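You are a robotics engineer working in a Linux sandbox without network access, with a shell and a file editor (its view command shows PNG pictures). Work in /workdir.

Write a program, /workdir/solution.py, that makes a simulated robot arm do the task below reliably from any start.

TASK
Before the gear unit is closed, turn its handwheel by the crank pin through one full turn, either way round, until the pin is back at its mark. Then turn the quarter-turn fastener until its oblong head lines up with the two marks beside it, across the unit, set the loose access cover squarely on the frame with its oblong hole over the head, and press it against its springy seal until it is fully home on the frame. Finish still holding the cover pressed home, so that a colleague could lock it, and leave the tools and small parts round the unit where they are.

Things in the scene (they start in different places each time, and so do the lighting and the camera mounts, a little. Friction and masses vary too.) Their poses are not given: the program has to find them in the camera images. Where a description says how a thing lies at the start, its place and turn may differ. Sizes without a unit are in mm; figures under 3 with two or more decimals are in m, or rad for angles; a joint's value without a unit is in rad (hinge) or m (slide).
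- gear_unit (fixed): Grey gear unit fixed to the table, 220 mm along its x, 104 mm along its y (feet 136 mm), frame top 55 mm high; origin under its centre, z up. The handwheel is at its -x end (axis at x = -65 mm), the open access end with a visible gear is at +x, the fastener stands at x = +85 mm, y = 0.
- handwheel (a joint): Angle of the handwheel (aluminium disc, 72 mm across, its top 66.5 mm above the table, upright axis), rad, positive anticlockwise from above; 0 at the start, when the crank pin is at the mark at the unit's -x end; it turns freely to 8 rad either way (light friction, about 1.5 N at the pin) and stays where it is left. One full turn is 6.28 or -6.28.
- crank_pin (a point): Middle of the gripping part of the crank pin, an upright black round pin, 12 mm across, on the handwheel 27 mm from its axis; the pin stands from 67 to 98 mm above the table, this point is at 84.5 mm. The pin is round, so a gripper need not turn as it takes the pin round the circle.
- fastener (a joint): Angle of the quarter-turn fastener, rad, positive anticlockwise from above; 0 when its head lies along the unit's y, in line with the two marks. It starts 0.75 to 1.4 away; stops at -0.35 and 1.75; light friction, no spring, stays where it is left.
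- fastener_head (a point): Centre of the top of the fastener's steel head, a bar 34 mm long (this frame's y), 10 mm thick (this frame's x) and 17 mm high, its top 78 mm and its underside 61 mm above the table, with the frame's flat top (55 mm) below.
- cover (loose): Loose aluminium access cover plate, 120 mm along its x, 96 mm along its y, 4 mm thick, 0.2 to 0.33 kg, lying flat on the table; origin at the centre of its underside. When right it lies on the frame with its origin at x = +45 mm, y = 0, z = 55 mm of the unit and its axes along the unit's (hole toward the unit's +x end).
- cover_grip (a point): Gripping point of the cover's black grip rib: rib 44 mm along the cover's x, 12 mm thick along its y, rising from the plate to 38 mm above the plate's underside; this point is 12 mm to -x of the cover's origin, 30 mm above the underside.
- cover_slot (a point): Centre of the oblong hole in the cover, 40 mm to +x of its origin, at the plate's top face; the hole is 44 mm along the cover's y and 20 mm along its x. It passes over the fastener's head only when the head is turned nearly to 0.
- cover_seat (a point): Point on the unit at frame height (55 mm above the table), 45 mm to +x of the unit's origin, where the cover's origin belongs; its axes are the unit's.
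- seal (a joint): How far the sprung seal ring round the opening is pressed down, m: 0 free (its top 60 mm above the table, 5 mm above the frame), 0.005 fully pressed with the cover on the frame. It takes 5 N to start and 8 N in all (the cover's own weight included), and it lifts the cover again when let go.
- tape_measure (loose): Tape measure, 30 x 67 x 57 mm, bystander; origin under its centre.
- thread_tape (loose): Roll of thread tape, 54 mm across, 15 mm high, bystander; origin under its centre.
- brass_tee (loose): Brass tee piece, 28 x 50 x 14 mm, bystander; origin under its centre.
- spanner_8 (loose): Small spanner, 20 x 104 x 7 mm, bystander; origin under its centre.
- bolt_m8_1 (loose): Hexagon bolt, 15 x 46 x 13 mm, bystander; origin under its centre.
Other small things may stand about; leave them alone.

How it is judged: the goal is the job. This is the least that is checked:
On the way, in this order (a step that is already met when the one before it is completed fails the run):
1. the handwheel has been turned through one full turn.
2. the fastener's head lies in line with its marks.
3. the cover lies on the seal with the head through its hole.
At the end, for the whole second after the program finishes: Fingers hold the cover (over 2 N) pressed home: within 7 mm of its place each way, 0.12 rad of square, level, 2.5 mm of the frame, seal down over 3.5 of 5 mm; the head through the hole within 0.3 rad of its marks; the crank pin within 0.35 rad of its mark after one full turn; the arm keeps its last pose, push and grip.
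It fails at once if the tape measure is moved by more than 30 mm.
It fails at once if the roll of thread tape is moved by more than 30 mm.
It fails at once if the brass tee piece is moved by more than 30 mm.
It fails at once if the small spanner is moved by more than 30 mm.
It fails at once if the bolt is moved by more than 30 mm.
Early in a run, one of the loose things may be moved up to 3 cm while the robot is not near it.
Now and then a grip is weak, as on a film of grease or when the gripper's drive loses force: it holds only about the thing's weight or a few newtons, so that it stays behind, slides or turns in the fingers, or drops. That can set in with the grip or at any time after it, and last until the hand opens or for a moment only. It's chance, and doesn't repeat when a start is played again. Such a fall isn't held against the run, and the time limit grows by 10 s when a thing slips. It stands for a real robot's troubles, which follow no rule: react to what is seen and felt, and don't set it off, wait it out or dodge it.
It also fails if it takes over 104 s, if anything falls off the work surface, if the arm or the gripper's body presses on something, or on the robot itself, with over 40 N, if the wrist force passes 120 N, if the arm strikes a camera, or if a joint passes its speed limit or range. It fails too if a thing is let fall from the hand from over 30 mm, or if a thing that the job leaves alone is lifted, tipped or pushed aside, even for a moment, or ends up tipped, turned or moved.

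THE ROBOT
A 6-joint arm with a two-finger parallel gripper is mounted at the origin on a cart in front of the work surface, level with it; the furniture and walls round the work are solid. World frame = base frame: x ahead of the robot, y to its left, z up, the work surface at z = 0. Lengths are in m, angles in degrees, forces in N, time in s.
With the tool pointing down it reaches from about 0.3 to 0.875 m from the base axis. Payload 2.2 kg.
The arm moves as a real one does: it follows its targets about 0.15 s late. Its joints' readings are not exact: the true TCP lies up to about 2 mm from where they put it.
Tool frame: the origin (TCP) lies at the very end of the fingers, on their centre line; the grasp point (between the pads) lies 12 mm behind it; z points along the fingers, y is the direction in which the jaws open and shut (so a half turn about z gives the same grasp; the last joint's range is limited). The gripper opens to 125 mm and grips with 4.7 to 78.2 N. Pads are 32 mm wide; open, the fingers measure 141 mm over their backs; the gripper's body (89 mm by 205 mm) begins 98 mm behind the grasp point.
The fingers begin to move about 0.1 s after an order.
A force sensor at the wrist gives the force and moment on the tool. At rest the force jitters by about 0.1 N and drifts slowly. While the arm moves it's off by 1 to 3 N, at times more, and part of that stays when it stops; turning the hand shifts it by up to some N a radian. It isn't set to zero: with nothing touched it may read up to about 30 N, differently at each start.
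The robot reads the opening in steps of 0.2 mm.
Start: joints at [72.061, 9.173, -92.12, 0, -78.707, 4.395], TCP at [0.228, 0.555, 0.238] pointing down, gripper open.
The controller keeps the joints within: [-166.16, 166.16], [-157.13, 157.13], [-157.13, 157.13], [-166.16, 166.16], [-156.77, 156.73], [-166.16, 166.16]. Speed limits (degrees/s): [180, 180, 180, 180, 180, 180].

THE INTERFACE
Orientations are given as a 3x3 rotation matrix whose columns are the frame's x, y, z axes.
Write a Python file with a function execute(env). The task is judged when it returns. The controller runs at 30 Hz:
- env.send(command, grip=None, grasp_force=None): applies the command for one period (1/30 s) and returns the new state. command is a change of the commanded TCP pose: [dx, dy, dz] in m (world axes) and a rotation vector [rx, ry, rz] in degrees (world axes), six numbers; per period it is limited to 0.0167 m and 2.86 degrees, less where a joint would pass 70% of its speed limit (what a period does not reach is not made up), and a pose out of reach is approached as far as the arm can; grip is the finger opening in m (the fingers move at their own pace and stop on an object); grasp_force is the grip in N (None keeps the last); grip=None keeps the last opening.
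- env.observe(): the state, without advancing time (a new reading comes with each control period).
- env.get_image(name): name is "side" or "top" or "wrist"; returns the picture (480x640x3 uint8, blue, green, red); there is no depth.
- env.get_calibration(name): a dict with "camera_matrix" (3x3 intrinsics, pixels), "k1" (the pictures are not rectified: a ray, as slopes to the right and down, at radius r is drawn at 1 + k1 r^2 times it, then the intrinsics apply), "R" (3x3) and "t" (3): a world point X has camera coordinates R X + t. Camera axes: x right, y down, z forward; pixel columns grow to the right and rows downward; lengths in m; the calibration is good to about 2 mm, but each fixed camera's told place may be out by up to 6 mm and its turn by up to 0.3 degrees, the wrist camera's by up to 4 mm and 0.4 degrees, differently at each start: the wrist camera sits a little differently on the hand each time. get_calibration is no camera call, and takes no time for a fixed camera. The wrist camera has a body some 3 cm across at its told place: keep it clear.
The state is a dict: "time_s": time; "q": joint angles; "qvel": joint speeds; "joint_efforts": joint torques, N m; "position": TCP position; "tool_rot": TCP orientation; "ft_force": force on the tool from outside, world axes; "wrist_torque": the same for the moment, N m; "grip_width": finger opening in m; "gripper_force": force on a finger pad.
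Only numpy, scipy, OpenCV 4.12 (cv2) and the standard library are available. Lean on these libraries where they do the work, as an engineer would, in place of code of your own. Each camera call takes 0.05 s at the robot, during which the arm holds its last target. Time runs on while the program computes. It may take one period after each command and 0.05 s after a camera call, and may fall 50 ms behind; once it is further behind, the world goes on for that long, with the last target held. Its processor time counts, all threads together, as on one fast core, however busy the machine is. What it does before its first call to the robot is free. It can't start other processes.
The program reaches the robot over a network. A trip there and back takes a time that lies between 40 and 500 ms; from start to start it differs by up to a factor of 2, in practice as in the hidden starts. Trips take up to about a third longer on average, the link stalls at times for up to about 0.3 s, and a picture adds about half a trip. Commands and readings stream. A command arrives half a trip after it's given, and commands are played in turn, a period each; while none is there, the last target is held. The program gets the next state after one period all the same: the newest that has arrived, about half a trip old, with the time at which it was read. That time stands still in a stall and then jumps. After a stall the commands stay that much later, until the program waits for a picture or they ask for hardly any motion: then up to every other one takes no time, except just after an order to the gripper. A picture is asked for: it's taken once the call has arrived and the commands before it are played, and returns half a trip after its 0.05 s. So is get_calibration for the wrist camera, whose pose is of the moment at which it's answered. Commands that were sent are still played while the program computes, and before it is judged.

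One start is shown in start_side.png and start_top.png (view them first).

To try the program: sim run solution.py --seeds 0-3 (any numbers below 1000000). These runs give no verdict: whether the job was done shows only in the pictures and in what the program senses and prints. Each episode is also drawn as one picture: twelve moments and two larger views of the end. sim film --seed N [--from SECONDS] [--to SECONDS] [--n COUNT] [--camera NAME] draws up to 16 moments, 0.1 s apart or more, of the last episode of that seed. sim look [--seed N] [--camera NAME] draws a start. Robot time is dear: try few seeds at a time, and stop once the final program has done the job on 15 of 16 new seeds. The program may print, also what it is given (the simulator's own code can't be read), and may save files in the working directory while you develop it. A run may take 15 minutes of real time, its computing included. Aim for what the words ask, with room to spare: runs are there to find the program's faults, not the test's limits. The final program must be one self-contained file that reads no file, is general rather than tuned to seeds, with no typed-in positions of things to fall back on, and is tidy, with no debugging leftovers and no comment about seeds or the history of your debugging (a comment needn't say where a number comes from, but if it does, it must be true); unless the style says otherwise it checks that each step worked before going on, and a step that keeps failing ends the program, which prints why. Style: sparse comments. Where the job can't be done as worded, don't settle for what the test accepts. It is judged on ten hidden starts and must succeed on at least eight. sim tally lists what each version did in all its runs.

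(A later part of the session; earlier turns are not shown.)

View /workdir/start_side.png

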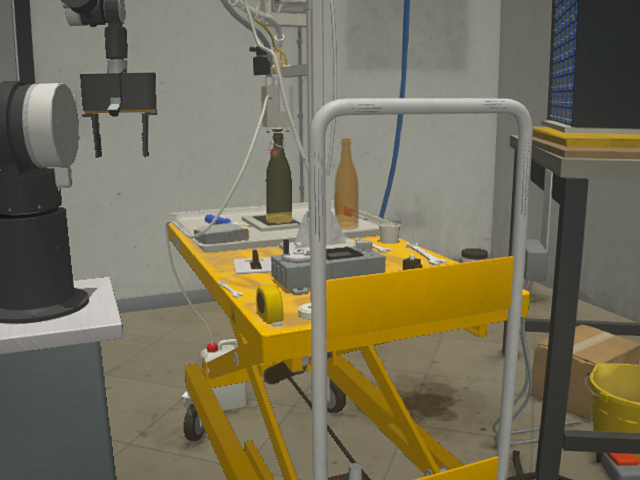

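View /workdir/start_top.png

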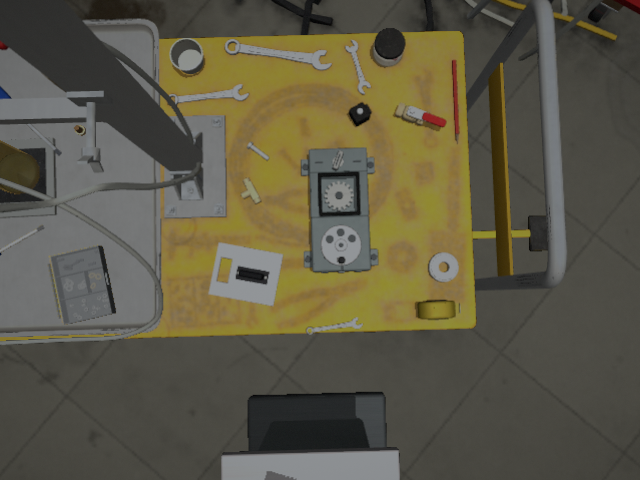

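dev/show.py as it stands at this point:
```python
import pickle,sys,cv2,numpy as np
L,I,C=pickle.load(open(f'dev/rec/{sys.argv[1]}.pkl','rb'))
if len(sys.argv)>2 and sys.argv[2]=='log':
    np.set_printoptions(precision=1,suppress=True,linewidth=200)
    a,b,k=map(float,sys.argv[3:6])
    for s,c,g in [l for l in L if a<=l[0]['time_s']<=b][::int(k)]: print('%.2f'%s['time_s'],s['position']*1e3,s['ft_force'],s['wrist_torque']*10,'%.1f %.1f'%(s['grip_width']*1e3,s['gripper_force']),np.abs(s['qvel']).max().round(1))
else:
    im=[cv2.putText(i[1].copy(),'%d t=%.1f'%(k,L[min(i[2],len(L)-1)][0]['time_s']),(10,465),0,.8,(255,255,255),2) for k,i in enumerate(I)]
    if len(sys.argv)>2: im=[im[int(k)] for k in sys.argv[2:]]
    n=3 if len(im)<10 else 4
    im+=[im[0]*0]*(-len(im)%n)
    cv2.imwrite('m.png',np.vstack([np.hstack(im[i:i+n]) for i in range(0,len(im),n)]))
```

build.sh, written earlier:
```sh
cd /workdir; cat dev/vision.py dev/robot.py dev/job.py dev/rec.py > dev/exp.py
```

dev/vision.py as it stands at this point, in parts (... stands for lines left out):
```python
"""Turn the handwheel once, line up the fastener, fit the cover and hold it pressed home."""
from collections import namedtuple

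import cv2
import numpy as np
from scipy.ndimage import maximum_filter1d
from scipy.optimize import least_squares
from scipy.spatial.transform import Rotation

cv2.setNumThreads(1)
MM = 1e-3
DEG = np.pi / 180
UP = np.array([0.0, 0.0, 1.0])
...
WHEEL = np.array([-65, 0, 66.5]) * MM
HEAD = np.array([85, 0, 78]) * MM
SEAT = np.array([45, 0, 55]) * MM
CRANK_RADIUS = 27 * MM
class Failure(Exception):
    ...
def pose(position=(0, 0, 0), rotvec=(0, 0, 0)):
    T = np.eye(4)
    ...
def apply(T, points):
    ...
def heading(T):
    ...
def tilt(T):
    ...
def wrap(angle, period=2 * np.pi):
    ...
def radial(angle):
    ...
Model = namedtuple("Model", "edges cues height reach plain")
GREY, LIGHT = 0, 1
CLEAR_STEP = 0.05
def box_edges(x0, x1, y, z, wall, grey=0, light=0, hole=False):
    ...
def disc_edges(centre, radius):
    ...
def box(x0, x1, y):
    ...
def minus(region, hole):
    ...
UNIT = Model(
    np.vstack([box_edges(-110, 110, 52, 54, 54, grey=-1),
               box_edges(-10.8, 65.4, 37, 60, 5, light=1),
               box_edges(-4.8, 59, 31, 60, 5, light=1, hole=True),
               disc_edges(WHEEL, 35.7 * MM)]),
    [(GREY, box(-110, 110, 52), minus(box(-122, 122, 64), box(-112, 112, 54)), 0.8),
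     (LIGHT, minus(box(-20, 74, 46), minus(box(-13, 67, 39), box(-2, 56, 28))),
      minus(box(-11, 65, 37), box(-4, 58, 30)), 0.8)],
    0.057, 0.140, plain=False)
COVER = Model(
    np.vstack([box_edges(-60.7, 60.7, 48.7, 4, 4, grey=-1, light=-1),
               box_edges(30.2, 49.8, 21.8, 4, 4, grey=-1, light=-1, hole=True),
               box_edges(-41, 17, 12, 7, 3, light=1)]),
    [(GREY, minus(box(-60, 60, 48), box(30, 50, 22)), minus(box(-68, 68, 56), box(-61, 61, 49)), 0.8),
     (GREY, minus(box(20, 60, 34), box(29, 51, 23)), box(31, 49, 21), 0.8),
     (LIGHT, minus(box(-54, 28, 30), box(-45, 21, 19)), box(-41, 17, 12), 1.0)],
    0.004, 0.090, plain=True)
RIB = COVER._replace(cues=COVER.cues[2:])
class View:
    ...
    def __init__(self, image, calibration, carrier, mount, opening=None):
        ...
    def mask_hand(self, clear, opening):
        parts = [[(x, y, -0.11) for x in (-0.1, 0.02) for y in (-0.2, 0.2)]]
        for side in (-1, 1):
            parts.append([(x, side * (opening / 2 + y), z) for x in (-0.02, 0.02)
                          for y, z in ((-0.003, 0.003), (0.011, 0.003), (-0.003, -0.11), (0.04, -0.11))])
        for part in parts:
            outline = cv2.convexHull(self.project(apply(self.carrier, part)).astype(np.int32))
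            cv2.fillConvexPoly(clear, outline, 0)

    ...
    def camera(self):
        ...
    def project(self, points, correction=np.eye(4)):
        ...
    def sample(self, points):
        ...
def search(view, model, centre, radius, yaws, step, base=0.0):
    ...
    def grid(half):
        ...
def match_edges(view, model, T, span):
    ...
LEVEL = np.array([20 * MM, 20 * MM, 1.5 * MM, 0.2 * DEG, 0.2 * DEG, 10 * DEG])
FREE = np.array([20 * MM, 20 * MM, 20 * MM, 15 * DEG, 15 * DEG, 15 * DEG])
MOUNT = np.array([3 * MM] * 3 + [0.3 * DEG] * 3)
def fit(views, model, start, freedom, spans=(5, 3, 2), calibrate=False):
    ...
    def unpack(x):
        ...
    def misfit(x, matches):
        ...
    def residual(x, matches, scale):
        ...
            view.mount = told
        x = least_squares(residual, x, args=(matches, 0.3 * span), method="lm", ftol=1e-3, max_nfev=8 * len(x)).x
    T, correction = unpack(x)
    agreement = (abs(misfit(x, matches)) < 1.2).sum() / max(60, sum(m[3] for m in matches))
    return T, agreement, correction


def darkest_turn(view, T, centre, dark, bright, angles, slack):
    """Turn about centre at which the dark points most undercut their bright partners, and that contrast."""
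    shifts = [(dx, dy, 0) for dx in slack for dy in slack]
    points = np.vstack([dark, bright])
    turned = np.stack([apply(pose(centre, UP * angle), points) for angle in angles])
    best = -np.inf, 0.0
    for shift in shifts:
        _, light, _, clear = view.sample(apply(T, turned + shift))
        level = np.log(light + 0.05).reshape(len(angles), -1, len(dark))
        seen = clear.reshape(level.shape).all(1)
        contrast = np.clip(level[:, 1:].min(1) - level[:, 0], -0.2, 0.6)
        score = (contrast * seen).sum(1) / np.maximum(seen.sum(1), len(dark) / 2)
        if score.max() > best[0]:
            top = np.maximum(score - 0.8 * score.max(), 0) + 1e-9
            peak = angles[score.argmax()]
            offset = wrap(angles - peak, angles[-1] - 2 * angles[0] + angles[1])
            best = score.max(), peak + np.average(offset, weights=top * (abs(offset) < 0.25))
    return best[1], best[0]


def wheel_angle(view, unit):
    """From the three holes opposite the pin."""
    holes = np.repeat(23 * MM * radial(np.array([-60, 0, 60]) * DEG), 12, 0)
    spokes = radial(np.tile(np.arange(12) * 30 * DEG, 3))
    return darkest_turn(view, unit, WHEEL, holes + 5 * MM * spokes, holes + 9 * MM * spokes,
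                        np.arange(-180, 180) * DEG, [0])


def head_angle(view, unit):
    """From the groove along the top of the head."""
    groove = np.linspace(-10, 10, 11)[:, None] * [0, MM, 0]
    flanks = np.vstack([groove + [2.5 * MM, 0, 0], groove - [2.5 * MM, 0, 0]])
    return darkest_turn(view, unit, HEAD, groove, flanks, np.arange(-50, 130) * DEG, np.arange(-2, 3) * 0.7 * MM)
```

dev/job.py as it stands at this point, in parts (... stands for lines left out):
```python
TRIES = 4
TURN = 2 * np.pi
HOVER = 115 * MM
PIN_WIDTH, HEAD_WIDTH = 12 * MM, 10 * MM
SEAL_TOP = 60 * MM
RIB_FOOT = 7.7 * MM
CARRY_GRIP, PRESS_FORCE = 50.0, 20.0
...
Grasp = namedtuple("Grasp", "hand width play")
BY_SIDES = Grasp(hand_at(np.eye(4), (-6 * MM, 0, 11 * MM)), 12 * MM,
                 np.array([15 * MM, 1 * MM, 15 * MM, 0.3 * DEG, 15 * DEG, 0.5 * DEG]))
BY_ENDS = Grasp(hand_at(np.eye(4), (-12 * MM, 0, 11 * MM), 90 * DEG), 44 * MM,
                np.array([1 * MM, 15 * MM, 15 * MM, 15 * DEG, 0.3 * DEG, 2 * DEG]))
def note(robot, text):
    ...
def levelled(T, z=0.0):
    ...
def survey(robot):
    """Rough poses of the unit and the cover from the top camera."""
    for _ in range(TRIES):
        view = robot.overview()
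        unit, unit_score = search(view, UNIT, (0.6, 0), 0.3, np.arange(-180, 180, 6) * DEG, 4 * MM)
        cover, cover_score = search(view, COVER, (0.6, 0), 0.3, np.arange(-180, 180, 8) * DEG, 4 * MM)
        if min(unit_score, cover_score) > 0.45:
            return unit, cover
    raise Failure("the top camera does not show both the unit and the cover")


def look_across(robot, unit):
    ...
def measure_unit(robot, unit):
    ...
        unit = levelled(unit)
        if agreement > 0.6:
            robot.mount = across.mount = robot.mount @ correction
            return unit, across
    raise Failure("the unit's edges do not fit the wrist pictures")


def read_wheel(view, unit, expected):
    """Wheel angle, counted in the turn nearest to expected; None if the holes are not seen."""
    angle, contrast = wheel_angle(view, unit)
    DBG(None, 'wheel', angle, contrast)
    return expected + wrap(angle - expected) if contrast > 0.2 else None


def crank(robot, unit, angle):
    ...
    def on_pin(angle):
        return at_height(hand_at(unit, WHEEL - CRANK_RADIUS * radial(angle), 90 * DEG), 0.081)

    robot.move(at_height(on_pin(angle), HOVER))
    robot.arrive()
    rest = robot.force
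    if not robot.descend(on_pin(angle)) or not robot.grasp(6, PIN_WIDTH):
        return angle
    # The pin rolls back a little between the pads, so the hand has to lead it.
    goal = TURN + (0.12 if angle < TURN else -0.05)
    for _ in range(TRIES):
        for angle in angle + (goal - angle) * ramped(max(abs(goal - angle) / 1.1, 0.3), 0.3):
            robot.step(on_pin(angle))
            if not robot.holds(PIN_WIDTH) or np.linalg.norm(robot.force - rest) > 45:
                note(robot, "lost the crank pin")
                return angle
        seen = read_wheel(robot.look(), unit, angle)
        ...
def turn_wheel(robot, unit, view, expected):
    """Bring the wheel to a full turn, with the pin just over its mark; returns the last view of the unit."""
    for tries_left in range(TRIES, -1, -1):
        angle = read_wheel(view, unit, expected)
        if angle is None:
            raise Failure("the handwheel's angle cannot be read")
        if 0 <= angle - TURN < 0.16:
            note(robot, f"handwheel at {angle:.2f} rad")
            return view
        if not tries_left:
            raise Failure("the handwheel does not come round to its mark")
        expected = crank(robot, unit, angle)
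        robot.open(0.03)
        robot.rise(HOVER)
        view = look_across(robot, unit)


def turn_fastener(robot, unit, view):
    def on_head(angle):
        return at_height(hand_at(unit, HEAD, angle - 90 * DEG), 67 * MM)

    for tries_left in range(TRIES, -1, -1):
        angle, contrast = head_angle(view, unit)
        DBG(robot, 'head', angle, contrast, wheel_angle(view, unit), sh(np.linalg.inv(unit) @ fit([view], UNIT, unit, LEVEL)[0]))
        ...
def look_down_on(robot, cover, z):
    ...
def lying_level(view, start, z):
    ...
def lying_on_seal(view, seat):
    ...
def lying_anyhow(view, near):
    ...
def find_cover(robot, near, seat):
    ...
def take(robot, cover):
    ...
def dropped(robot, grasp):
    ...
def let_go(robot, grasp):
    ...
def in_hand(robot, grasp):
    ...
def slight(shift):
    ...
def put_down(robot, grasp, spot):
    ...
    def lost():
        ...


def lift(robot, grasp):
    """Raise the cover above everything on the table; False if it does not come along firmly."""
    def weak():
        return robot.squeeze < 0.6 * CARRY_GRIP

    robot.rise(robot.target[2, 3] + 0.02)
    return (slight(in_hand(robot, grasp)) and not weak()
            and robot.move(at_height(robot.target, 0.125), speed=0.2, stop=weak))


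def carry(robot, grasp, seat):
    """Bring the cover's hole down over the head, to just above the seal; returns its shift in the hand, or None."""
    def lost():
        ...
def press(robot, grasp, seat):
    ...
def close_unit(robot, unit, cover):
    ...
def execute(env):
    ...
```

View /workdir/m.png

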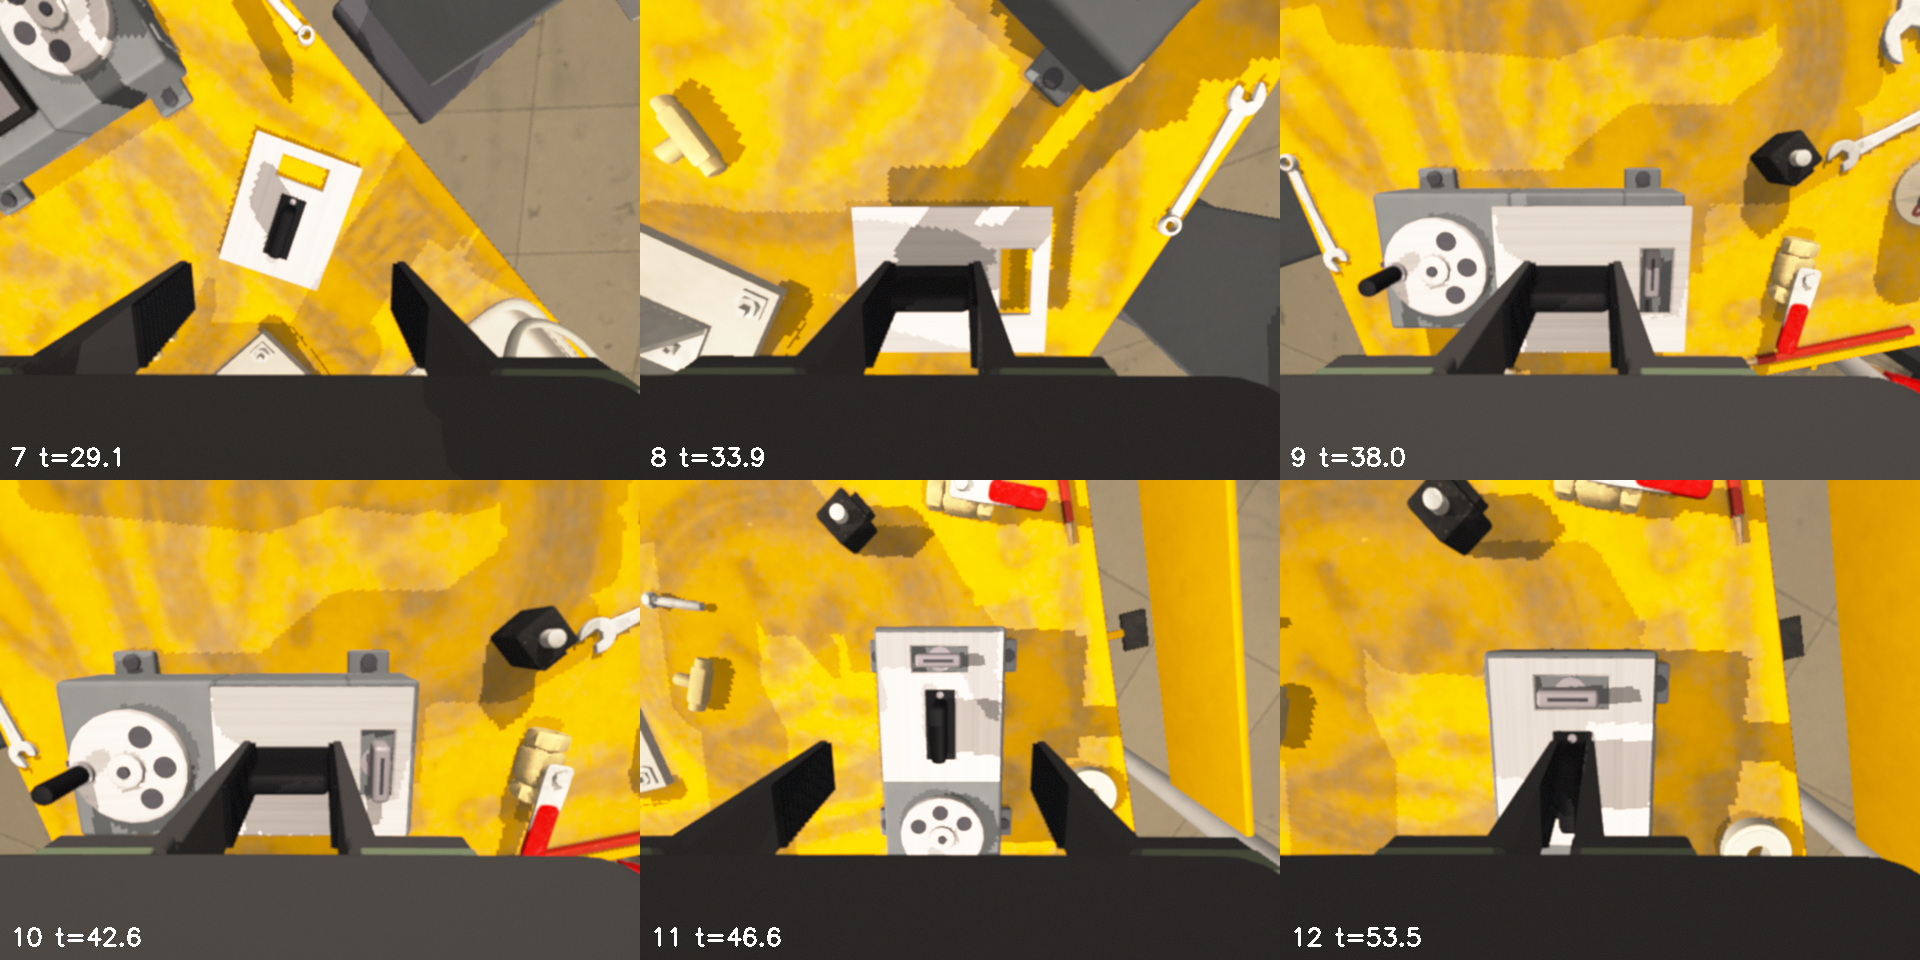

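```bash
cd /workdir; sed -i 's/(-0.003, -0.11), (0.04, -0.11))/(-0.003, -0.11), (0.017, -0.11))/' dev/vision.py
cat > dev/t4.py <<'E'
exec(open('dev/rp.py').read())
V,U=load(658813);print(head_angle(V[10],U),head_angle(V[12],U))
o=[]
for i in (1,2,7,10,12,3):
    im=V[i].im.copy();im[V[i].layers[...,3]<.5,2]=160;o.append(im)
cv2.imwrite('m.png',np.vstack([np.hstack(o[:3]),np.hstack(o[3:])]))
E
python3 dev/t4.py
cat > dev/inject.py <<'E'


_ex2=execute
def execute(env):
    key='%d'%abs(env.get_calibration('top')['t'][0]*1e7)
    frac={'411477':0.45,'511602':0.72,'346456':1.0,'658813':0.86}.get(key,0.6)
    S={'n':0,'drop':0,'pin':key in('411477','346456'),'cov':True}
    _step=Robot.step
    def step(self,target=None,grip=None,force=None):
        f=S.get('arm')
        if f and f(self): S['arm']=None;S['drop']=12;print('   INJECT',self.state['time_s'])
        if S['drop']:
            S['drop']-=1;grip=(S['w']+.006) if S['drop'] else 0.0
        _step(self,target,grip,force)
    Robot.step=step
    global carry,crank
    _carry,_crank=carry,crank
    def carry(robot,grasp,seat):
        if S['cov']:
            S['cov']=False;S['w']=grasp.width;g=(seat@grasp.hand)[:2,3];d=np.linalg.norm(robot.target[:2,3]-g)
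            S['arm']=(lambda r:np.linalg.norm(r.target[:2,3]-g)<(1-frac)*d) if frac<1 else (lambda r:r.target[2,3]<.0995)
        return _carry(robot,grasp,seat)
    def crank(robot,unit,angle):
        if S['pin']:
            S['pin']=False;S['w']=.03;t=robot.state['time_s']+(5 if key=='411477' else 7);S['arm']=lambda r:r.state['time_s']>t
        return _crank(robot,unit,angle)
    _ex2(env)
E
sh dev/build.sh; cat dev/exp.py dev/inject.py > dev/inj.py; sim run dev/inj.py --seeds 20-23
```

View /workdir/m.png

```text
(np.float64(0.0011466271432642762), np.float64(0.5598146915435791)) (np.float64(-0.0036520193986024152), np.float64(0.5333196466619318))
seed 20: ran (69.76 s, 0.54 s of it while the program computed)
  peaks (forces smoothed over 0.04 s; joint_speed as a share of its limit): {'wrist_N': 19.98, 'joint_speed': 0.46}
  printed:
       6.5 unit [ 510.1 -148.2    0.2   -0.    -0.2    0.8] 0.8341 [ 1.  -1.   0.6 -0.1 -0.1 -0. ]
        wheel -0.0052 0.5884
       INJECT 11.5167
     11.8 s  lost the crank pin
        wheel 2.424 0.5996
     18.2 s  lost the crank pin
        wheel -1.7623 0.6
        wheel 0.2075 0.5997
        wheel -0.9151 0.6
        wheel 0.313 0.5998
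        wheel -0.9172 0.6
        wheel 0.1154 0.5988
     31.1 s  handwheel at 6.40 rad
       31.1 head 1.1976 0.354 [0.12 0.6 ] [ 0.4 -0.2  0.7  0.  -0.2 -0. ]
       39.2 head -0.0002 0.3476 [0.14 0.59] [ 0.5  0.2 -0.3  0.1 -0.4 -0. ]
     39.2 s  fastener at -0.00 rad
       42.9 search [524.  16.   0.   0.   0. 116.] 0.7745
        level 0.0 [523.4  17.5   3.    0.1   0.  117.5] 0.983 [523.4  17.6   3.5   0.6  -0.1 117.5]
       47.1 in hand [ 0.3 -0.   0.1  0.   0.9  0. ] 1.0 0.0118 50.0001
       INJECT 48.7833
     49.5 s  the cover slipped on the way
       51.1 search [ 590.2 -121.4    0.     0.     0.    -1.5] 0.3404
        level 0.06 [ 558.9 -146.4   67.4   -0.     0.     0.6] 0.4713 [ 558.8 -146.4   68.3    0.2    0.5    0.6]
       54.4 fallen [540.6  -5.1   1.9  -0.5  -0.7  61.8] [540.6  -5.3   1.9  -0.4  -0.7  61.9] 0.9683
        level 0.0 [540.6  -5.5   0.3  -0.    0.1  62. ] 1.0 [540.6  -5.5  -0.3  -0.1   1.6  62. ]
        wheel 0.1142 0.5978
     55.9 s  handwheel at 6.40 rad
       55.9 head 0.0068 0.3642 [0.11 0.6 ] [ 0.2 -0.2  0.6  0.1 -0.2 -0. ]
     55.9 s  fastener at 0.01 rad
       60.6 in hand [ 0.5 -0.1  0.   0.   0.9  0.1] 0.9908 0.0118 49.9952
       63.6 in hand [ 0.2 -0.1  0.  -0.   0.9 -0. ] 0.8519 0.0118 49.9972
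       67.4 press 0.0591 21.8809 0.0 9.7402
       68.3 home 21.9149 -0.0 43.2108 [-0.2 -0.1 -0.3 -0.   0.  -0.1] 0.7228 0.0046 0.4659
     68.3 s  cover held home with 22 N
    rec 411477
seed 21: ran (79.04 s, 0.62 s of it while the program computed)
  peaks (forces smoothed over 0.04 s; joint_speed as a share of its limit): {'wrist_N': 24.4, 'joint_speed': 0.58}
  printed:
       6.1 unit [546.3 -23.4   0.1  -0.1  -0.5 -14.1] 0.9068 [ 1.2 -0.6  0.1 -0.4 -0.3 -0.1]
        wheel -0.0073 0.5852
        wheel -1.054 0.6
        wheel 0.2628 0.5994
        wheel 0.1182 0.5704
        wheel 0.1043 0.5904
     20.0 s  handwheel at 6.39 rad
       20.0 head 1.3737 0.3065 [0.1  0.59] [ 0.5 -0.   0.4 -0.  -0.4 -0. ]
       28.2 head -0.0024 0.3126 [0.13 0.56] [ 0.2  0.2 -0.2 -0.  -0.5 -0.1]
     28.2 s  fastener at -0.00 rad
       29.9 search [486. 156.   0.   0.   0. -72.] 0.8371
        level 0.0 [485.8 156.4   0.9   0.1   0.  -71.5] 1.0 [485.8 156.3   0.7   1.1  -0.  -71.5]
       34.1 in hand [  0.2   0.1 -18.9   0.   -0.   -0. ] 1.0 0.012 6.0873
     34.1 s  the cover slipped on lifting
       38.9 search [487.8 158.4   0.    0.    0.  -71.5] 0.8429
        level 0.0 [488.2 157.4   1.5   0.1   0.  -71.5] 1.0 [488.1 157.4   1.3   1.   -0.3 -71.5]
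       43.1 in hand [ 0.   0.   0.4 -0.   0.2  0. ] 1.0 0.0118 49.9992
       INJECT 44.6167
     45.3 s  the cover slipped on the way
       47.0 search [632.  -10.4   0.    0.    0.  -22.1] 0.3439
        level 0.06 [593.1 -36.7  63.2   0.   -0.  -13.9] 0.3409 [593.1 -36.8  64.1   3.   -1.4 -14. ]
       50.0 fallen [572.1  -4.2  62.7  -0.2   3.5 -23. ] [572.2  -4.4  62.9  -0.3   3.3 -23. ] 0.8665
        level 0.0 [574.1  -2.7  -0.   -0.   -0.  -22.8] 0.2727 [577.7  -4.8  44.2   2.9 -24.8 -24. ]
        level 0.06 [592.  -35.7  63.5   0.    0.  -13.9] 0.3605 [591.9 -35.4  65.8   2.4   1.8 -14. ]
     53.0 s  the cover lies askew; taking it back to the table
       60.7 search [485.8 156.4   0.    0.    0.  -71.5] 0.8423
        level 0.0 [486.5 156.6   1.3   0.1  -0.  -71.6] 1.0 [486.5 156.6   1.2   1.1  -0.4 -71.6]
        wheel 0.0836 0.5799
     64.0 s  handwheel at 6.37 rad
       64.0 head -0.0382 0.2919 [0.08 0.58] [ 0.  -0.2 -0.  -0.  -0.4  0. ]
     64.0 s  fastener at -0.04 rad
       69.9 in hand [ 0.2  0.   0.4 -0.   0.2  0. ] 1.0 0.0118 49.9995
       72.9 in hand [-0.2  0.1  0.   0.  -0.4 -0.1] 0.8627 0.0118 49.9996
       76.7 press 0.0591 20.8223 0.0 9.753
       77.6 home 20.893 0.0 46.6651 [-0.1 -0.5  0.8  0.  -0.   0.1] 0.54 -0.0397 0.4361
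     77.6 s  cover held home with 21 N
    rec 511602
seed 22: ran (70.15 s, 0.13 s of it while the program computed)
  peaks (forces smoothed over 0.04 s; joint_speed as a share of its limit): {'wrist_N': 22.07, 'joint_speed': 0.43}
  printed:
       6.8 unit [ 578.1 -142.5   -0.4   -0.    -0.3    5.5] 0.8835 [ 1.  -2.8 -2.2 -0.4 -0.2 -0. ]
        wheel -0.0098 0.5996
       INJECT 13.7917
     14.1 s  lost the crank pin
        wheel -1.4122 0.6
        wheel 0.2161 0.6
        wheel -0.9105 0.6
        wheel 0.3154 0.6
        wheel -0.9196 0.6
        wheel 0.1155 0.5971
     27.1 s  handwheel at 6.40 rad
       27.1 head 0.7757 0.4055 [0.12 0.6 ] [ 0.6  0.1 -0.2  0.  -0.4 -0.2]
       35.3 head 0.0042 0.4511 [0.13 0.57] [ 0.1  0.  -0.2 -0.  -0.5 -0.2]
     35.3 s  fastener at 0.00 rad
       38.7 search [458.  64.   0.   0.   0.  92.] 0.8369
        level 0.0 [457.2  64.6   0.6  -0.    0.1  90.4] 0.9886 [457.2  64.6   0.5   0.    0.7  90.3]
       43.1 in hand [  0.6  -0.2 -19.4   0.    0.6   0.2] 1.0 0.012 7.6715
     43.1 s  the cover slipped on lifting
       48.1 search [461.2  64.6   0.    0.    0.   90.4] 0.8485
        level 0.0 [461.1  64.6   1.   -0.    0.1  90.5] 1.0 [461.1  64.6   0.8  -0.    0.9  90.5]
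       52.5 in hand [ 0.6 -0.2  0.   0.   0.8  0.1] 1.0 0.0118 49.9953
       INJECT 55.2083
       56.2 in hand [ -1.5   0.4 -20.   -0.1  12.8   0.1] 0.7016 0.0004 1.4546
     56.2 s  the cover slipped on the way
       58.4 search [ 652.9 -120.1    0.     0.     0.    17.5] 0.2695
        level 0.06 [ 621.5 -138.3   60.     0.1   -0.1    5.6] 0.6989 [ 621.5 -138.4   61.3    2.3   -1.6    5.3]
        wheel 0.1222 0.5953
     60.6 s  handwheel at 6.41 rad
       60.6 head 0.0051 0.3969 [0.12 0.6 ] [ 0.1  0.3 -0.3  0.1 -0.5 -0.3]
     60.6 s  fastener at 0.01 rad
       67.7 press 0.0591 18.9115 0.0002 9.2641
       68.7 home 19.1403 0.0002 46.3179 [ 0.6 -1.6  0.9  0.   0.   0.8] 0.5743 0.002 0.526
     68.7 s  cover held home with 19 N
    rec 346456
seed 23: ran (61.08 s, 0.53 s of it while the program computed)
  peaks (forces smoothed over 0.04 s; joint_speed as a share of its limit): {'wrist_N': 17.06, 'joint_speed': 0.5}
  printed:
       6.4 unit [ 554.6 -136.9    0.4   -0.1   -0.3  -13.6] 0.8958 [ 0.8 -1.3  1.5  0.1 -0.3 -0.1]
        wheel -0.0118 0.5627
        wheel -0.101 0.5992
        wheel -1.0177 0.6
        wheel 0.2911 0.6
        wheel 0.1092 0.6
        wheel 0.1116 0.5843
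     21.6 s  handwheel at 6.39 rad
       21.6 head 1.2256 0.3612 [0.11 0.58] [ 0.4 -0.2  0.9 -0.1 -0.3 -0. ]
       29.7 head -0.0087 0.3966 [0.16 0.55] [ 0.3  0.7  0.2 -0.  -0.4 -0.1]
     29.7 s  fastener at -0.01 rad
       31.5 search [ 482.   76.    0.   -0.   -0. -152.] 0.8458
        level 0.0 [ 482.4   76.2    1.9    0.1   -0.  -152.5] 1.0 [ 482.4   76.2    1.9    0.4   -0.3 -152.5]
       36.4 in hand [ 0.  -1.3  0.9 -0.4  0.1  0.2] 0.9109 0.0437 50.0003
       INJECT 38.9167
     39.6 s  the cover slipped on the way
       42.2 search [ 626.4 -181.5    0.     0.     0.    -9.6] 0.3619
        level 0.06 [ 601.8 -148.7   68.1    0.1    0.   -13.5] 0.4659 [ 601.6 -149.3   68.9    7.1   -0.5  -13.4]
       45.4 fallen [626.8  -6.4   2.5  -0.2  -0.4   1.3] [626.5  -6.6   2.9  -0.2  -0.2   1.4] 0.9969
        level 0.0 [626.2  -6.6   2.    0.    0.    1.5] 1.0 [626.2  -6.6   2.1   0.6  -0.    1.4]
        wheel 0.0792 0.5272
     47.4 s  handwheel at 6.36 rad
       47.4 head -0.0035 0.4078 [0.08 0.53] [-0.3 -0.4  0.4 -0.1 -0.2  0. ]
     47.4 s  fastener at -0.00 rad
       52.3 in hand [-0.   0.   1.3 -0.   0.  -0.1] 1.0 0.0118 49.9877
       55.0 in hand [-0.5  0.1  1.   0.  -0.  -0.1] 0.8627 0.0118 49.9882
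       58.7 press 0.0591 20.1252 0.0001 13.6381
       59.7 home 20.1621 0.0 49.0161 [-0.1 -1.1  0.9  0.   0.   1.1] 0.6263 -0.0023 0.5501
     59.7 s  cover held home with 20 N
    rec 658813
seed 20 drawn, picture: /workdir/pics/film_15_20.png
seed 21 drawn, picture: /workdir/pics/film_15_21.png
seed 22 drawn, picture: /workdir/pics/film_15_22.png
seed 23 drawn, picture: /workdir/pics/film_15_23.png
4 run
```

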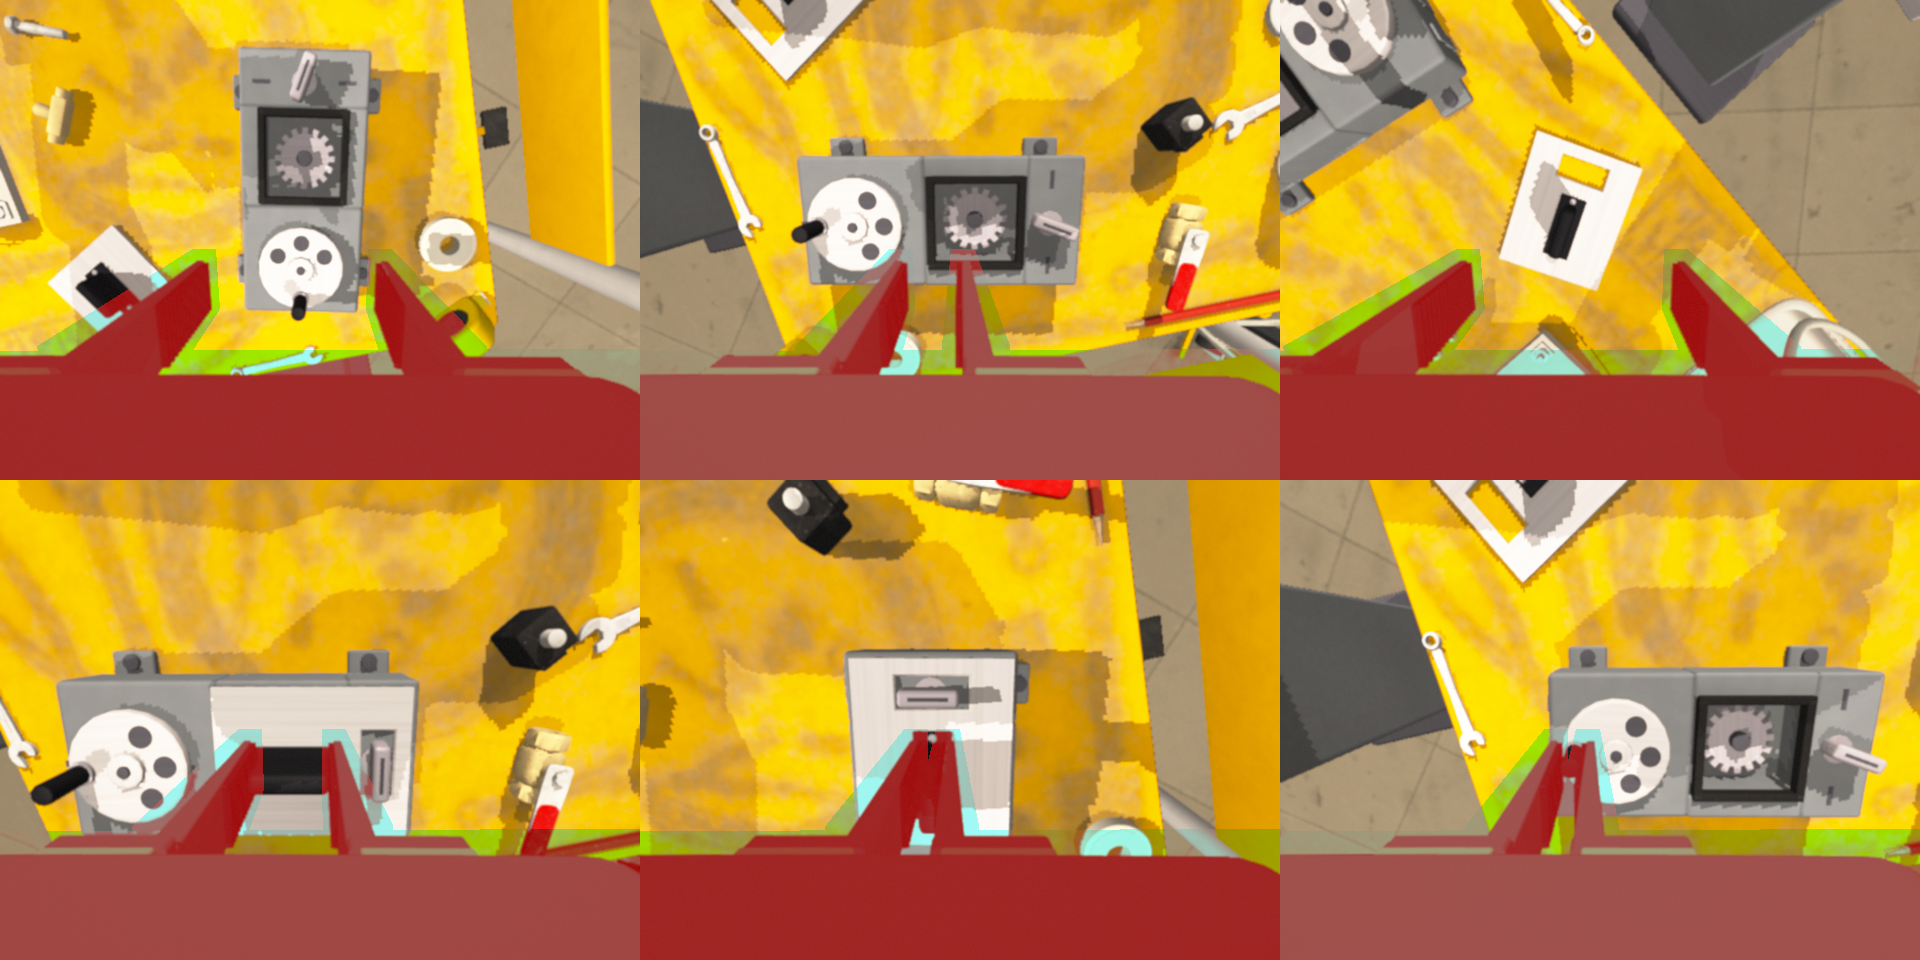

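```bash
cd /workdir; python3 dev/show.py 411477 log 14.6 19 4; python3 - <<'E'
s=open('/workdir/dev/vision.py').read()
a=s.index("def darkest_turn");b=s.index("def head_angle")
s=s[:a]+'''def darkest_turn(view, T, centre, dark, bright, angles, slack=(0,)):
    """Turn about centre at which the dark points most undercut their bright partners, and that contrast."""
    turned = np.stack([apply(pose(centre, UP * angle), np.vstack([dark, bright])) for angle in angles])
    scores = []
    for shift in product(slack, slack, [0]):
        _, light, _, clear = view.sample(apply(T, turned + shift))
        level = np.log(light + 0.05).reshape(len(angles), -1, len(dark))
        contrast = np.clip(level[:, 1:].min(1) - level[:, 0], -0.2, 0.6)
        scores.append((contrast * clear.reshape(level.shape).all(1)).mean(1))
    score = max(scores, key=np.max)
    near_peak = abs(angles - angles[score.argmax()]) < 0.25
    return np.average(angles, weights=np.maximum(score - 0.8 * score.max(), 1e-9) * near_peak), score.max()


def wheel_angle(view, unit, expected, leeway):
    """From the three holes opposite the pin; None if they are not seen within leeway of expected."""
    holes = np.repeat(23 * MM * radial(np.array([-60, 0, 60]) * DEG), 12, 0)
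    spokes = radial(np.tile(np.arange(12) * 30 * DEG, 3))
    angle, contrast = darkest_turn(view, unit, WHEEL, holes + 5 * MM * spokes, holes + 9 * MM * spokes,
                                   expected + np.arange(-leeway, leeway, DEG))
    DBG(None, 'wheel', angle, contrast)
    return angle if contrast > 0.2 else None


'''+s[b:]
s=s.replace("from collections import namedtuple\n","from collections import namedtuple\nfrom itertools import product\n")
open('/workdir/dev/vision.py','w').write(s)
s=open('/workdir/dev/job.py').read()
a=s.index("def read_wheel");b=s.index("def crank(")
s=s[:a]+s[b:]
s=s.replace("read_wheel(robot.look(), unit, angle)","wheel_angle(robot.look(), unit, angle, 0.6)").replace("read_wheel(view, unit, expected)","wheel_angle(view, unit, expected, np.pi)")
s=s.replace("wheel_angle(view, unit), sh(","sh(")
open('/workdir/dev/job.py','w').write(s)
E
cat > dev/t4.py <<'E'
exec(open('dev/rp.py').read())
for k in (411477,346456,511602,658813):
  V,U=load(k);print(k)
  for i in range(1,12): print(i,end='');wheel_angle(V[i],U,0,np.pi)
  print([np.round(head_angle(v,U),2).tolist() for v in V[1:3]+V[-1:]])
E
python3 dev/t4.py | paste -sd' ' | fold -w 200
```

```text
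14.61 [ 466.2 -166.7  115. ] [ 6.4 -2.6  1.4] [-0.9 -0.9 -0.2] 29.9 0.0 1.2
14.74 [ 466.6 -166.9  112.9] [ 6.8 -2.8  2.2] [-0.9 -1.  -0.1] 29.9 0.0 3.9
14.88 [ 466.1 -166.7  106.3] [ 5.8 -3.   1.4] [-0.8 -0.8 -0.1] 29.9 0.0 5.9
15.01 [ 465.6 -166.6   98.5] [ 6.3 -3.1  0.6] [-1.  -0.8 -0.1] 29.9 0.0 6.4
15.14 [ 465.7 -166.6   91. ] [ 5.8 -3.7  1.3] [-0.8 -1.1 -0.2] 29.9 0.0 6.5
15.28 [ 465.3 -166.5   84.2] [ 6.6 -2.6  0.4] [-0.9 -0.8  0. ] 29.9 0.0 4.2
15.41 [ 465.3 -166.5   81.4] [ 6.5 -2.4  1.5] [-0.8 -0.8 -0.1] 29.9 0.0 1.1
15.54 [ 465.9 -166.7   81.4] [ 6.2 -2.7  1.3] [-0.8 -1.  -0.1] 29.9 0.0 0.2
15.68 [ 466.  -166.7   81.3] [ 6.4 -3.   1.2] [-0.8 -0.8 -0.1] 15.0 0.0 0.1
15.81 [ 465.7 -166.5   81.3] [ 5.7 -2.1  3.3] [ 0.5  0.6 -0.2] 11.8 6.1 0.2
15.94 [ 465.8 -166.5   81.3] [ 5.6 -2.3  3.6] [ 0.4  0.8 -0.3] 11.8 6.0 0.1
16.07 [ 465.7 -166.5   81.3] [ 5.4 -2.1  4.7] [ 0.9  1.2 -0.2] 11.8 6.0 0.1
16.21 [ 465.8 -166.5   81.3] [ 5.4 -2.2  5. ] [ 1.1  1.3 -0.2] 11.8 6.0 0.1
16.34 [ 465.8 -166.5   81.3] [ 5.  -1.8  7.4] [ 1.8  2.1 -0.3] 11.8 6.0 1.2
16.48 [ 466.  -166.2   81.2] [ 3.7 -5.1 10.9] [-6.3  5.2  0.3] 11.8 6.0 2.8
16.61 [ 467.5 -163.9   80.8] [ 5.7 -6.4  7.9] [-9.7  1.7  0.6] 11.8 6.0 3.1
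16.74 [ 469.2 -160.4   80.6] [ 5.5 -5.9  6.9] [-10.    0.4   0.4] 11.8 6.0 3.4
16.88 [ 470.5 -156.6   80.6] [ 5.5 -6.8  6.3] [-10.1   0.2   0.4] 11.8 6.0 3.9
17.01 [ 471.6 -152.    80.6] [ 5.2 -6.5  4.8] [-10.1   2.1   0.5] 11.8 6.0 3.9
17.14 [ 472.1 -147.1   80.7] [ 6.1 -6.2  2.4] [-9.7 -1.2  0.4] 11.8 6.0 3.8
17.27 [ 472.  -142.4   80.7] [ 8.4 -5.6  0.2] [-8.2 -6.2  0.4] 11.8 6.0 3.3
17.41 [ 471.4 -138.2   80.7] [11.3 -4.8 -3. ] [ -5.4 -12.    0.3] 11.8 6.0 2.9
17.54 [ 470.4 -134.1   80.8] [13.  -3.3 -4. ] [ -1.8 -16.9   0.6] 11.8 6.0 3.2
17.68 [ 469.  -130.2   80.8] [14.7 -1.1 -4.9] [  2.5 -20.6   0.4] 11.8 6.0 3.5
17.81 [ 467.2 -126.5   80.8] [16.1  0.5 -6.2] [  7.8 -24.2   0.8] 11.8 6.0 3.8
17.94 [ 465.  -122.9   80.8] [17.6  3.1 -7.1] [ 14.3 -27.8   1. ] 11.8 6.0 4.1
18.07 [ 462.3 -119.6   80.8] [18.5  5.7 -7.1] [ 21.9 -30.3   1.2] 12.0 6.0 4.1
18.21 [ 458.7 -117.3   80.8] [18.   8.1 -6.7] [ 26.9 -29.9   1.7] 14.8 6.0 4.4
18.34 [ 454.7 -116.9   81.8] [14.2  6.9  1.3] [ 24.2 -20.3   0.8] 11.8 5.6 4.5
18.48 [ 448.7 -117.8   81.7] [ 8.1 -2.7  2.7] [ 0.7 -4.1  0.6] 13.8 0.5 8.4
18.61 [ 444.5 -119.5   80.6] [ 6.3 -2.   1.1] [-0.7 -0.6 -0.1] 28.8 0.0 1.1
18.74 [ 444.3 -120.7   80.7] [ 6.  -2.7  1.3] [-0.9 -0.7 -0.1] 29.9 0.0 0.6
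18.88 [ 443.1 -121.2   82. ] [ 6.3 -3.2  0.2] [-1.  -1.  -0.1] 29.9 0.0 7.5
411477 1    wheel 0.0076 0.5615 2    wheel -0.0112 0.5885 3    wheel 2.424 0.5996 4    wheel -1.7603 0.5905 5    wheel 0.2075 0.5997 6    wheel 0.1396 0.5736 7    wheel 0.3129 0.5998 8    wheel 0.1348
 0.5727 9    wheel 0.1125 0.5969 10    wheel 0.1403 0.5963 11    wheel -3.0194 0.0 [[1.2, 0.31], [1.2, 0.36], [0.0, 0.47]] 346456 1    wheel 0.0072 0.5986 2    wheel -0.0112 0.5662 3    wheel -1.4122 
0.6 4    wheel 0.2159 0.6 5    wheel 0.1478 0.6 6    wheel 0.3154 0.6 7    wheel 0.1306 0.6 8    wheel 0.1176 0.5637 9    wheel 0.132 0.5645 10    wheel -3.0194 0.0 11    wheel -3.0194 0.0 [[0.78, 0.3
4], [0.79, 0.41], [0.0, 0.52]] 511602 1    wheel 0.018 0.5662 2    wheel -0.0073 0.585 3    wheel -0.0075 0.6 4    wheel 0.2627 0.5994 5    wheel 0.118 0.5704 6    wheel 0.1026 0.5906 7    wheel 0.130
8 0.5646 8    wheel -3.0194 0.0 9    wheel 1.6929 0.0011 10    wheel 2.2322 0.2609 11    wheel 1.6922 0.0012 [[1.37, 0.27], [1.37, 0.31], [-0.04, 0.44]] 658813 1    wheel 0.006 0.5342 2    wheel -0.01
19 0.5318 3    wheel -0.1008 0.5992 4    wheel 0.0375 0.6 5    wheel 0.2911 0.6 6    wheel 0.1094 0.6 7    wheel 0.113 0.5518 8    wheel 0.1627 0.557 9    wheel 0.087 0.4692 10    wheel -3.0194 0.0 11
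    wheel 0.1499 0.3559 [[1.21, 0.38], [1.22, 0.38], [-0.0, 0.55]]
```

```bash
cd /workdir; python3 - <<'E'
s=open('dev/job.py').read()
s=s.replace("if not robot.holds(PIN_WIDTH) or np.linalg.norm","if robot.width < 0.7 * PIN_WIDTH or np.linalg.norm")
s=s.replace("    robot.rise(robot.target[2, 3] + 0.02)\n","    robot.move(at_height(robot.target, robot.target[2, 3] + 0.02), speed=0.05)\n")
s=s.replace("(0.6, 0), 0.3,","*WORK_AREA,").replace("TRIES = 4\n","TRIES = 4\nWORK_AREA = (0.6, 0.0), 0.3  # centre and half width of the arm's reach ahead\n")
open('dev/job.py','w').write(s)
E
sh dev/build.sh; sim run dev/exp.py --seeds 6,11,15,25,29,34 | grep -v drawn
```

```text
seed 6: ran (42.53 s, 0.09 s of it while the program computed)
  peaks (forces smoothed over 0.04 s; joint_speed as a share of its limit): {'wrist_N': 19.44, 'joint_speed': 0.55}
  printed:
       6.2 unit [537.9 -33.2   0.4  -0.1  -0.3  -4.3] 0.8972 [ 0.4 -1.8  1.3 -0.2 -0.2 -0. ]
        wheel -0.013 0.6
        wheel 6.2896 0.6
        wheel 6.3526 0.6
        wheel 6.3462 0.6
     19.0 s  handwheel at 6.35 rad
       19.0 head 1.1923 0.422 [ 0.4  0.   0.7  0.  -0.3  0. ]
       27.1 head 0.0008 0.3805 [ 0.4  0.3 -0.1  0.  -0.5 -0.1]
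     27.1 s  fastener at 0.00 rad
       28.8 search [500. 168.   0.   0.   0. -76.] 0.8376
        level 0.0 [499.6 168.5   1.8   0.1   0.  -76. ] 1.0 [499.6 168.6   1.6   0.6   0.1 -76. ]
       33.3 in hand [ 0.1 -0.2  0.9  0.   0.4  0. ] 1.0 0.0118 49.9999
       36.5 in hand [-0.6 -0.1  1.  -0.   0.8  0.1] 0.8252 0.0118 50.0001
       40.2 press 0.0591 21.4433 0.0 10.3295
       41.1 home 21.3817 0.0 47.3669 [-0.1 -0.2  1.1  0.1 -0.1 -0.1] 0.505 0.0027 0.5546
     41.1 s  cover held home with 21 N
    rec 520829
seed 11: ran (85.89 s, 0.08 s of it while the program computed)
  peaks (forces smoothed over 0.04 s; joint_speed as a share of its limit): {'wrist_N': 105.78, 'joint_speed': 0.57}
  printed:
       6.3 unit [ 498.8 -125.9   -0.5    0.    -0.3  -16.4] 0.8168 [ 1.3 -3.6 -2.8 -0.2 -0.6 -0.1]
        wheel -0.0099 0.5276
        wheel 6.221 0.6
        wheel 6.3209 0.6
        wheel 6.3201 0.6
     19.0 s  handwheel at 6.32 rad
       19.0 head 1.3672 0.3799 [ 0.5 -0.3 -0.2 -0.1 -0.3  0. ]
       27.1 head 0.0025 0.4007 [ 0.4  0.2 -0.6 -0.1 -0.5 -0. ]
     27.1 s  fastener at 0.00 rad
       31.7 search [426. 236.   0.   0.   0. 176.] 0.7337
        level 0.0 [426.6 237.2   1.3  -0.1   0.1 175.6] 0.7425 [426.6 237.1   0.6  -1.3   2.1 175.5]
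       36.2 in hand [-3.3  0.2 -3.   0.   3.4  0.3] 0.7255 0.0118 50.0552
     36.8 s  the cover slipped on lifting
       38.5 search [426.6 237.2   0.    0.    0.  175.6] 0.6727
        level 0.0 [426.5 236.8   1.5  -0.1   0.1 175.5] 0.7614 [426.5 236.7   0.6  -1.6   1.9 175.5]
       43.0 in hand [-3.3  0.3 -3.3  0.   3.3  0.4] 0.7255 0.0118 50.0871
     43.6 s  the cover slipped on lifting
       45.3 search [426.5 236.8   0.    0.    0.  175.5] 0.6767
        level 0.0 [426.5 236.8   1.6  -0.1   0.1 175.5] 0.733 [426.5 236.7   0.7  -1.8   1.4 175.5]
       49.8 in hand [-3.3  0.2 -3.1  0.   3.3  0.4] 0.7255 0.0118 50.0559
     50.3 s  the cover slipped on lifting
       52.0 search [426.5 236.8   0.    0.    0.  175.5] 0.677
        level 0.0 [426.5 236.8   1.6  -0.1   0.1 175.5] 0.7386 [426.6 236.7   0.7  -1.9   1.3 175.5]
       56.5 in hand [-3.1  0.3 -3.4  0.   3.1  0.3] 0.7255 0.0118 50.101
     57.0 s  the cover slipped on lifting
       58.7 search [426.5 236.8   0.    0.    0.  175.5] 0.6774
        level 0.0 [426.5 236.8   1.6  -0.1   0.1 175.5] 0.7443 [426.5 236.7   0.7  -1.9   1.3 175.5]
       63.2 in hand [-3.1  0.2 -3.3  0.   3.3  0.3] 0.7255 0.0118 50.0854
     63.8 s  the cover slipped on lifting
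       65.5 search [426.5 236.8   0.    0.    0.  175.5] 0.6774
        level 0.0 [426.5 236.7   1.6  -0.1   0.1 175.5] 0.7443 [426.5 236.7   0.8  -1.8   1.3 175.5]
       70.0 in hand [-3.1  0.3 -3.3  0.   3.1  0.3] 0.7255 0.0118 50.106
     70.5 s  the cover slipped on lifting
       72.2 search [426.5 236.7   0.    0.    0.  175.5] 0.6761
        level 0.0 [426.5 236.8   1.5  -0.1   0.1 175.5] 0.7386 [426.5 236.6   0.5  -2.1   1.2 175.6]
       76.7 in hand [-3.1  0.2 -3.3  0.   3.2  0.3] 0.7255 0.0118 50.106
     77.3 s  the cover slipped on lifting
       79.0 search [426.5 236.8   0.    0.    0.  175.5] 0.677
        level 0.0 [426.5 236.8   1.6  -0.1   0.1 175.5] 0.7386 [426.5 236.7   0.6  -2.2   1.3 175.5]
       83.5 in hand [-3.1  0.3 -3.3  0.   3.2  0.3] 0.7255 0.0118 50.0917
     84.0 s  the cover slipped on lifting
     84.5 s  stopped: the cover keeps slipping or does not go home
    rec 326688
seed 15: ran (45.5 s, 0.09 s of it while the program computed)
  peaks (forces smoothed over 0.04 s; joint_speed as a share of its limit): {'wrist_N': 17.09, 'joint_speed': 0.44}
  printed:
       6.2 unit [526.8 -56.5   0.2  -0.2  -0.3 -15.7] 0.8429 [ 4.4 -0.2  0.9  0.1  0.  -0. ]
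        wheel -0.0104 0.5808
        wheel 6.2613 0.5999
        wheel 6.3304 0.5997
        wheel 6.3254 0.5723
     19.1 s  handwheel at 6.33 rad
       19.1 head 1.0566 0.3433 [ 0.4  0.5  0.8  0.  -0.3  0. ]
       27.3 head -0.0011 0.4073 [ 0.1  0.4  0.2  0.  -0.4 -0. ]
     27.3 s  fastener at -0.00 rad
       31.0 search [478. 152.   0.   0.   0.  96.] 0.7592
        level 0.0 [478.1 152.2   0.7  -0.2   0.1  96.5] 1.0 [478.1 152.3   0.1  -1.7   1.1  96.5]
       35.6 in hand [ 0.7 -0.1  0.5  0.   1.   0. ] 1.0 0.0118 49.9942
       39.4 in hand [ 0.4 -0.   0.4 -0.   0.6 -0.1] 0.8692 0.0118 49.9943
       43.1 press 0.0591 20.5168 -0.0 13.6932
       44.1 home 20.6064 -0.0001 38.4668 [ 0.1 -1.6  0.9  0.  -0.   0.7] 0.4747 -0.0045 0.5432
     44.1 s  cover held home with 21 N
    rec 174711
seed 25: ran (47.55 s, 0.14 s of it while the program computed)
  peaks (forces smoothed over 0.04 s; joint_speed as a share of its limit): {'wrist_N': 17.79, 'joint_speed': 0.42}
  printed:
       6.8 unit [ 589.  -130.5   -0.    -0.2   -0.3   -4.5] 0.8547 [ 3.2 -2.4 -0.6 -0.2  0.1  0. ]
        wheel -0.0009 0.565
        wheel 6.2557 0.6
        wheel 6.3287 0.6
        wheel 6.3165 0.6
     20.0 s  handwheel at 6.32 rad
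       20.0 head 0.8247 0.3863 [ 0.5  0.   0.4 -0.  -0.3 -0. ]
       28.3 head 0.0008 0.3679 [ 0.1  0.3 -0.3 -0.  -0.5 -0. ]
     28.3 s  fastener at 0.00 rad
       32.3 search [498.  34.   0.   0.   0. 124.] 0.8419
        level 0.0 [497.   34.6   1.2  -0.    0.  123.4] 0.9886 [497.   34.6   1.1  -0.3   0.2 123.4]
       37.1 in hand [ 0.1 -0.1 -0.   0.   1.1  0. ] 1.0 0.0118 49.9982
       41.1 in hand [-0.2 -0.2  0.2  0.   1.5  0.2] 0.844 0.0118 49.9982
       45.1 press 0.0591 19.6378 0.0001 9.2943
       46.1 home 19.703 0.0002 46.5299 [-0.1  0.2  0.5  0.   0.  -0.1] 0.604 0.006 0.4801
     46.1 s  cover held home with 20 N
    rec 572935
seed 29: ran (51.12 s, 0.09 s of it while the program computed)
  peaks (forces smoothed over 0.04 s; joint_speed as a share of its limit): {'wrist_N': 23.5, 'joint_speed': 0.48}
  printed:
       6.0 unit [548.2   2.1   0.2  -0.1  -0.3  -7.8] 0.8903 [ 1.  -3.1 -0.1 -0.2 -0.1 -0. ]
        wheel -0.0095 0.5666
        wheel 6.2713 0.6
        wheel 6.3282 0.6
        wheel 6.3218 0.6
     18.6 s  handwheel at 6.32 rad
       18.6 head 0.7666 0.3739 [ 0.4 -0.   0.5 -0.1 -0.3  0. ]
       26.6 head 0.0014 0.4013 [ 0.   0.   0.3 -0.1 -0.5 -0. ]
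     26.6 s  fastener at 0.00 rad
       31.2 search [ 450.  200.    0.   -0.   -0. -168.] 0.8195
        level 0.0 [ 450.6  200.     0.4    0.1   -0.  -166.6] 0.9709 [ 450.6  200.     0.2    0.9   -0.8 -166.6]
       38.9 in hand [ 0.5 -0.4  1.  -0.1  0.   0.1] 0.9217 0.0437 49.9974
       43.2 in hand [ 0.5 -1.3  0.1  0.2  0.1  0.1] 0.7739 0.0437 49.9974
       47.0 press 0.0591 24.6509 0.0 12.3925
       47.9 press 0.0602 24.5674 0.0001 12.387
       48.8 press 0.0612 21.522 0.0001 11.4426
       49.7 home 21.5983 0.0001 50.9263 [ 0.  -0.2  0.3 -0.  -0.   0. ] 0.69 0.0071 0.4885
     49.7 s  cover held home with 22 N
    rec 290325
seed 34: ran (45.35 s, 0.08 s of it while the program computed)
  peaks (forces smoothed over 0.04 s; joint_speed as a share of its limit): {'wrist_N': 18.1, 'joint_speed': 0.58}
  printed:
       6.8 unit [ 571.6 -119.    -0.1   -0.1   -0.3    5.2] 0.8879 [ 3.2 -2.6 -1.2 -0.1 -0.3 -0.1]
        wheel -0.0071 0.5552
        wheel 6.2605 0.6
        wheel 6.3316 0.6
        wheel 6.3218 0.5919
     20.0 s  handwheel at 6.32 rad
       20.0 head 1.094 0.3681 [ 0.5  0.2  0.4  0.1 -0.3  0. ]
       28.4 head 0.0002 0.4022 [-0.2  0.5 -0.  -0.  -0.4 -0.1]
     28.4 s  fastener at 0.00 rad
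       30.5 search [418. 176.   0.   0.   0. -88.] 0.8378
        level 0.0 [418.1 176.7   1.3   0.   -0.  -87.4] 0.9886 [418.1 176.7   1.4   0.3  -0.5 -87.4]
       35.3 in hand [-0.2 -0.1  0.2  0.1 -0.6 -0.1] 1.0 0.0118 49.9977
       38.9 in hand [-0.8 -0.   0.1  0.  -0.2  0. ] 0.8738 0.0118 49.9953
       42.8 press 0.0591 20.405 0.0001 9.4432
       43.9 home 20.2951 0.0001 42.3366 [-0.2 -1.4  1.   0.  -0.   0.8] 0.62 -0.0009 0.4801
     43.9 s  cover held home with 20 N
    rec 237993
6 run
```

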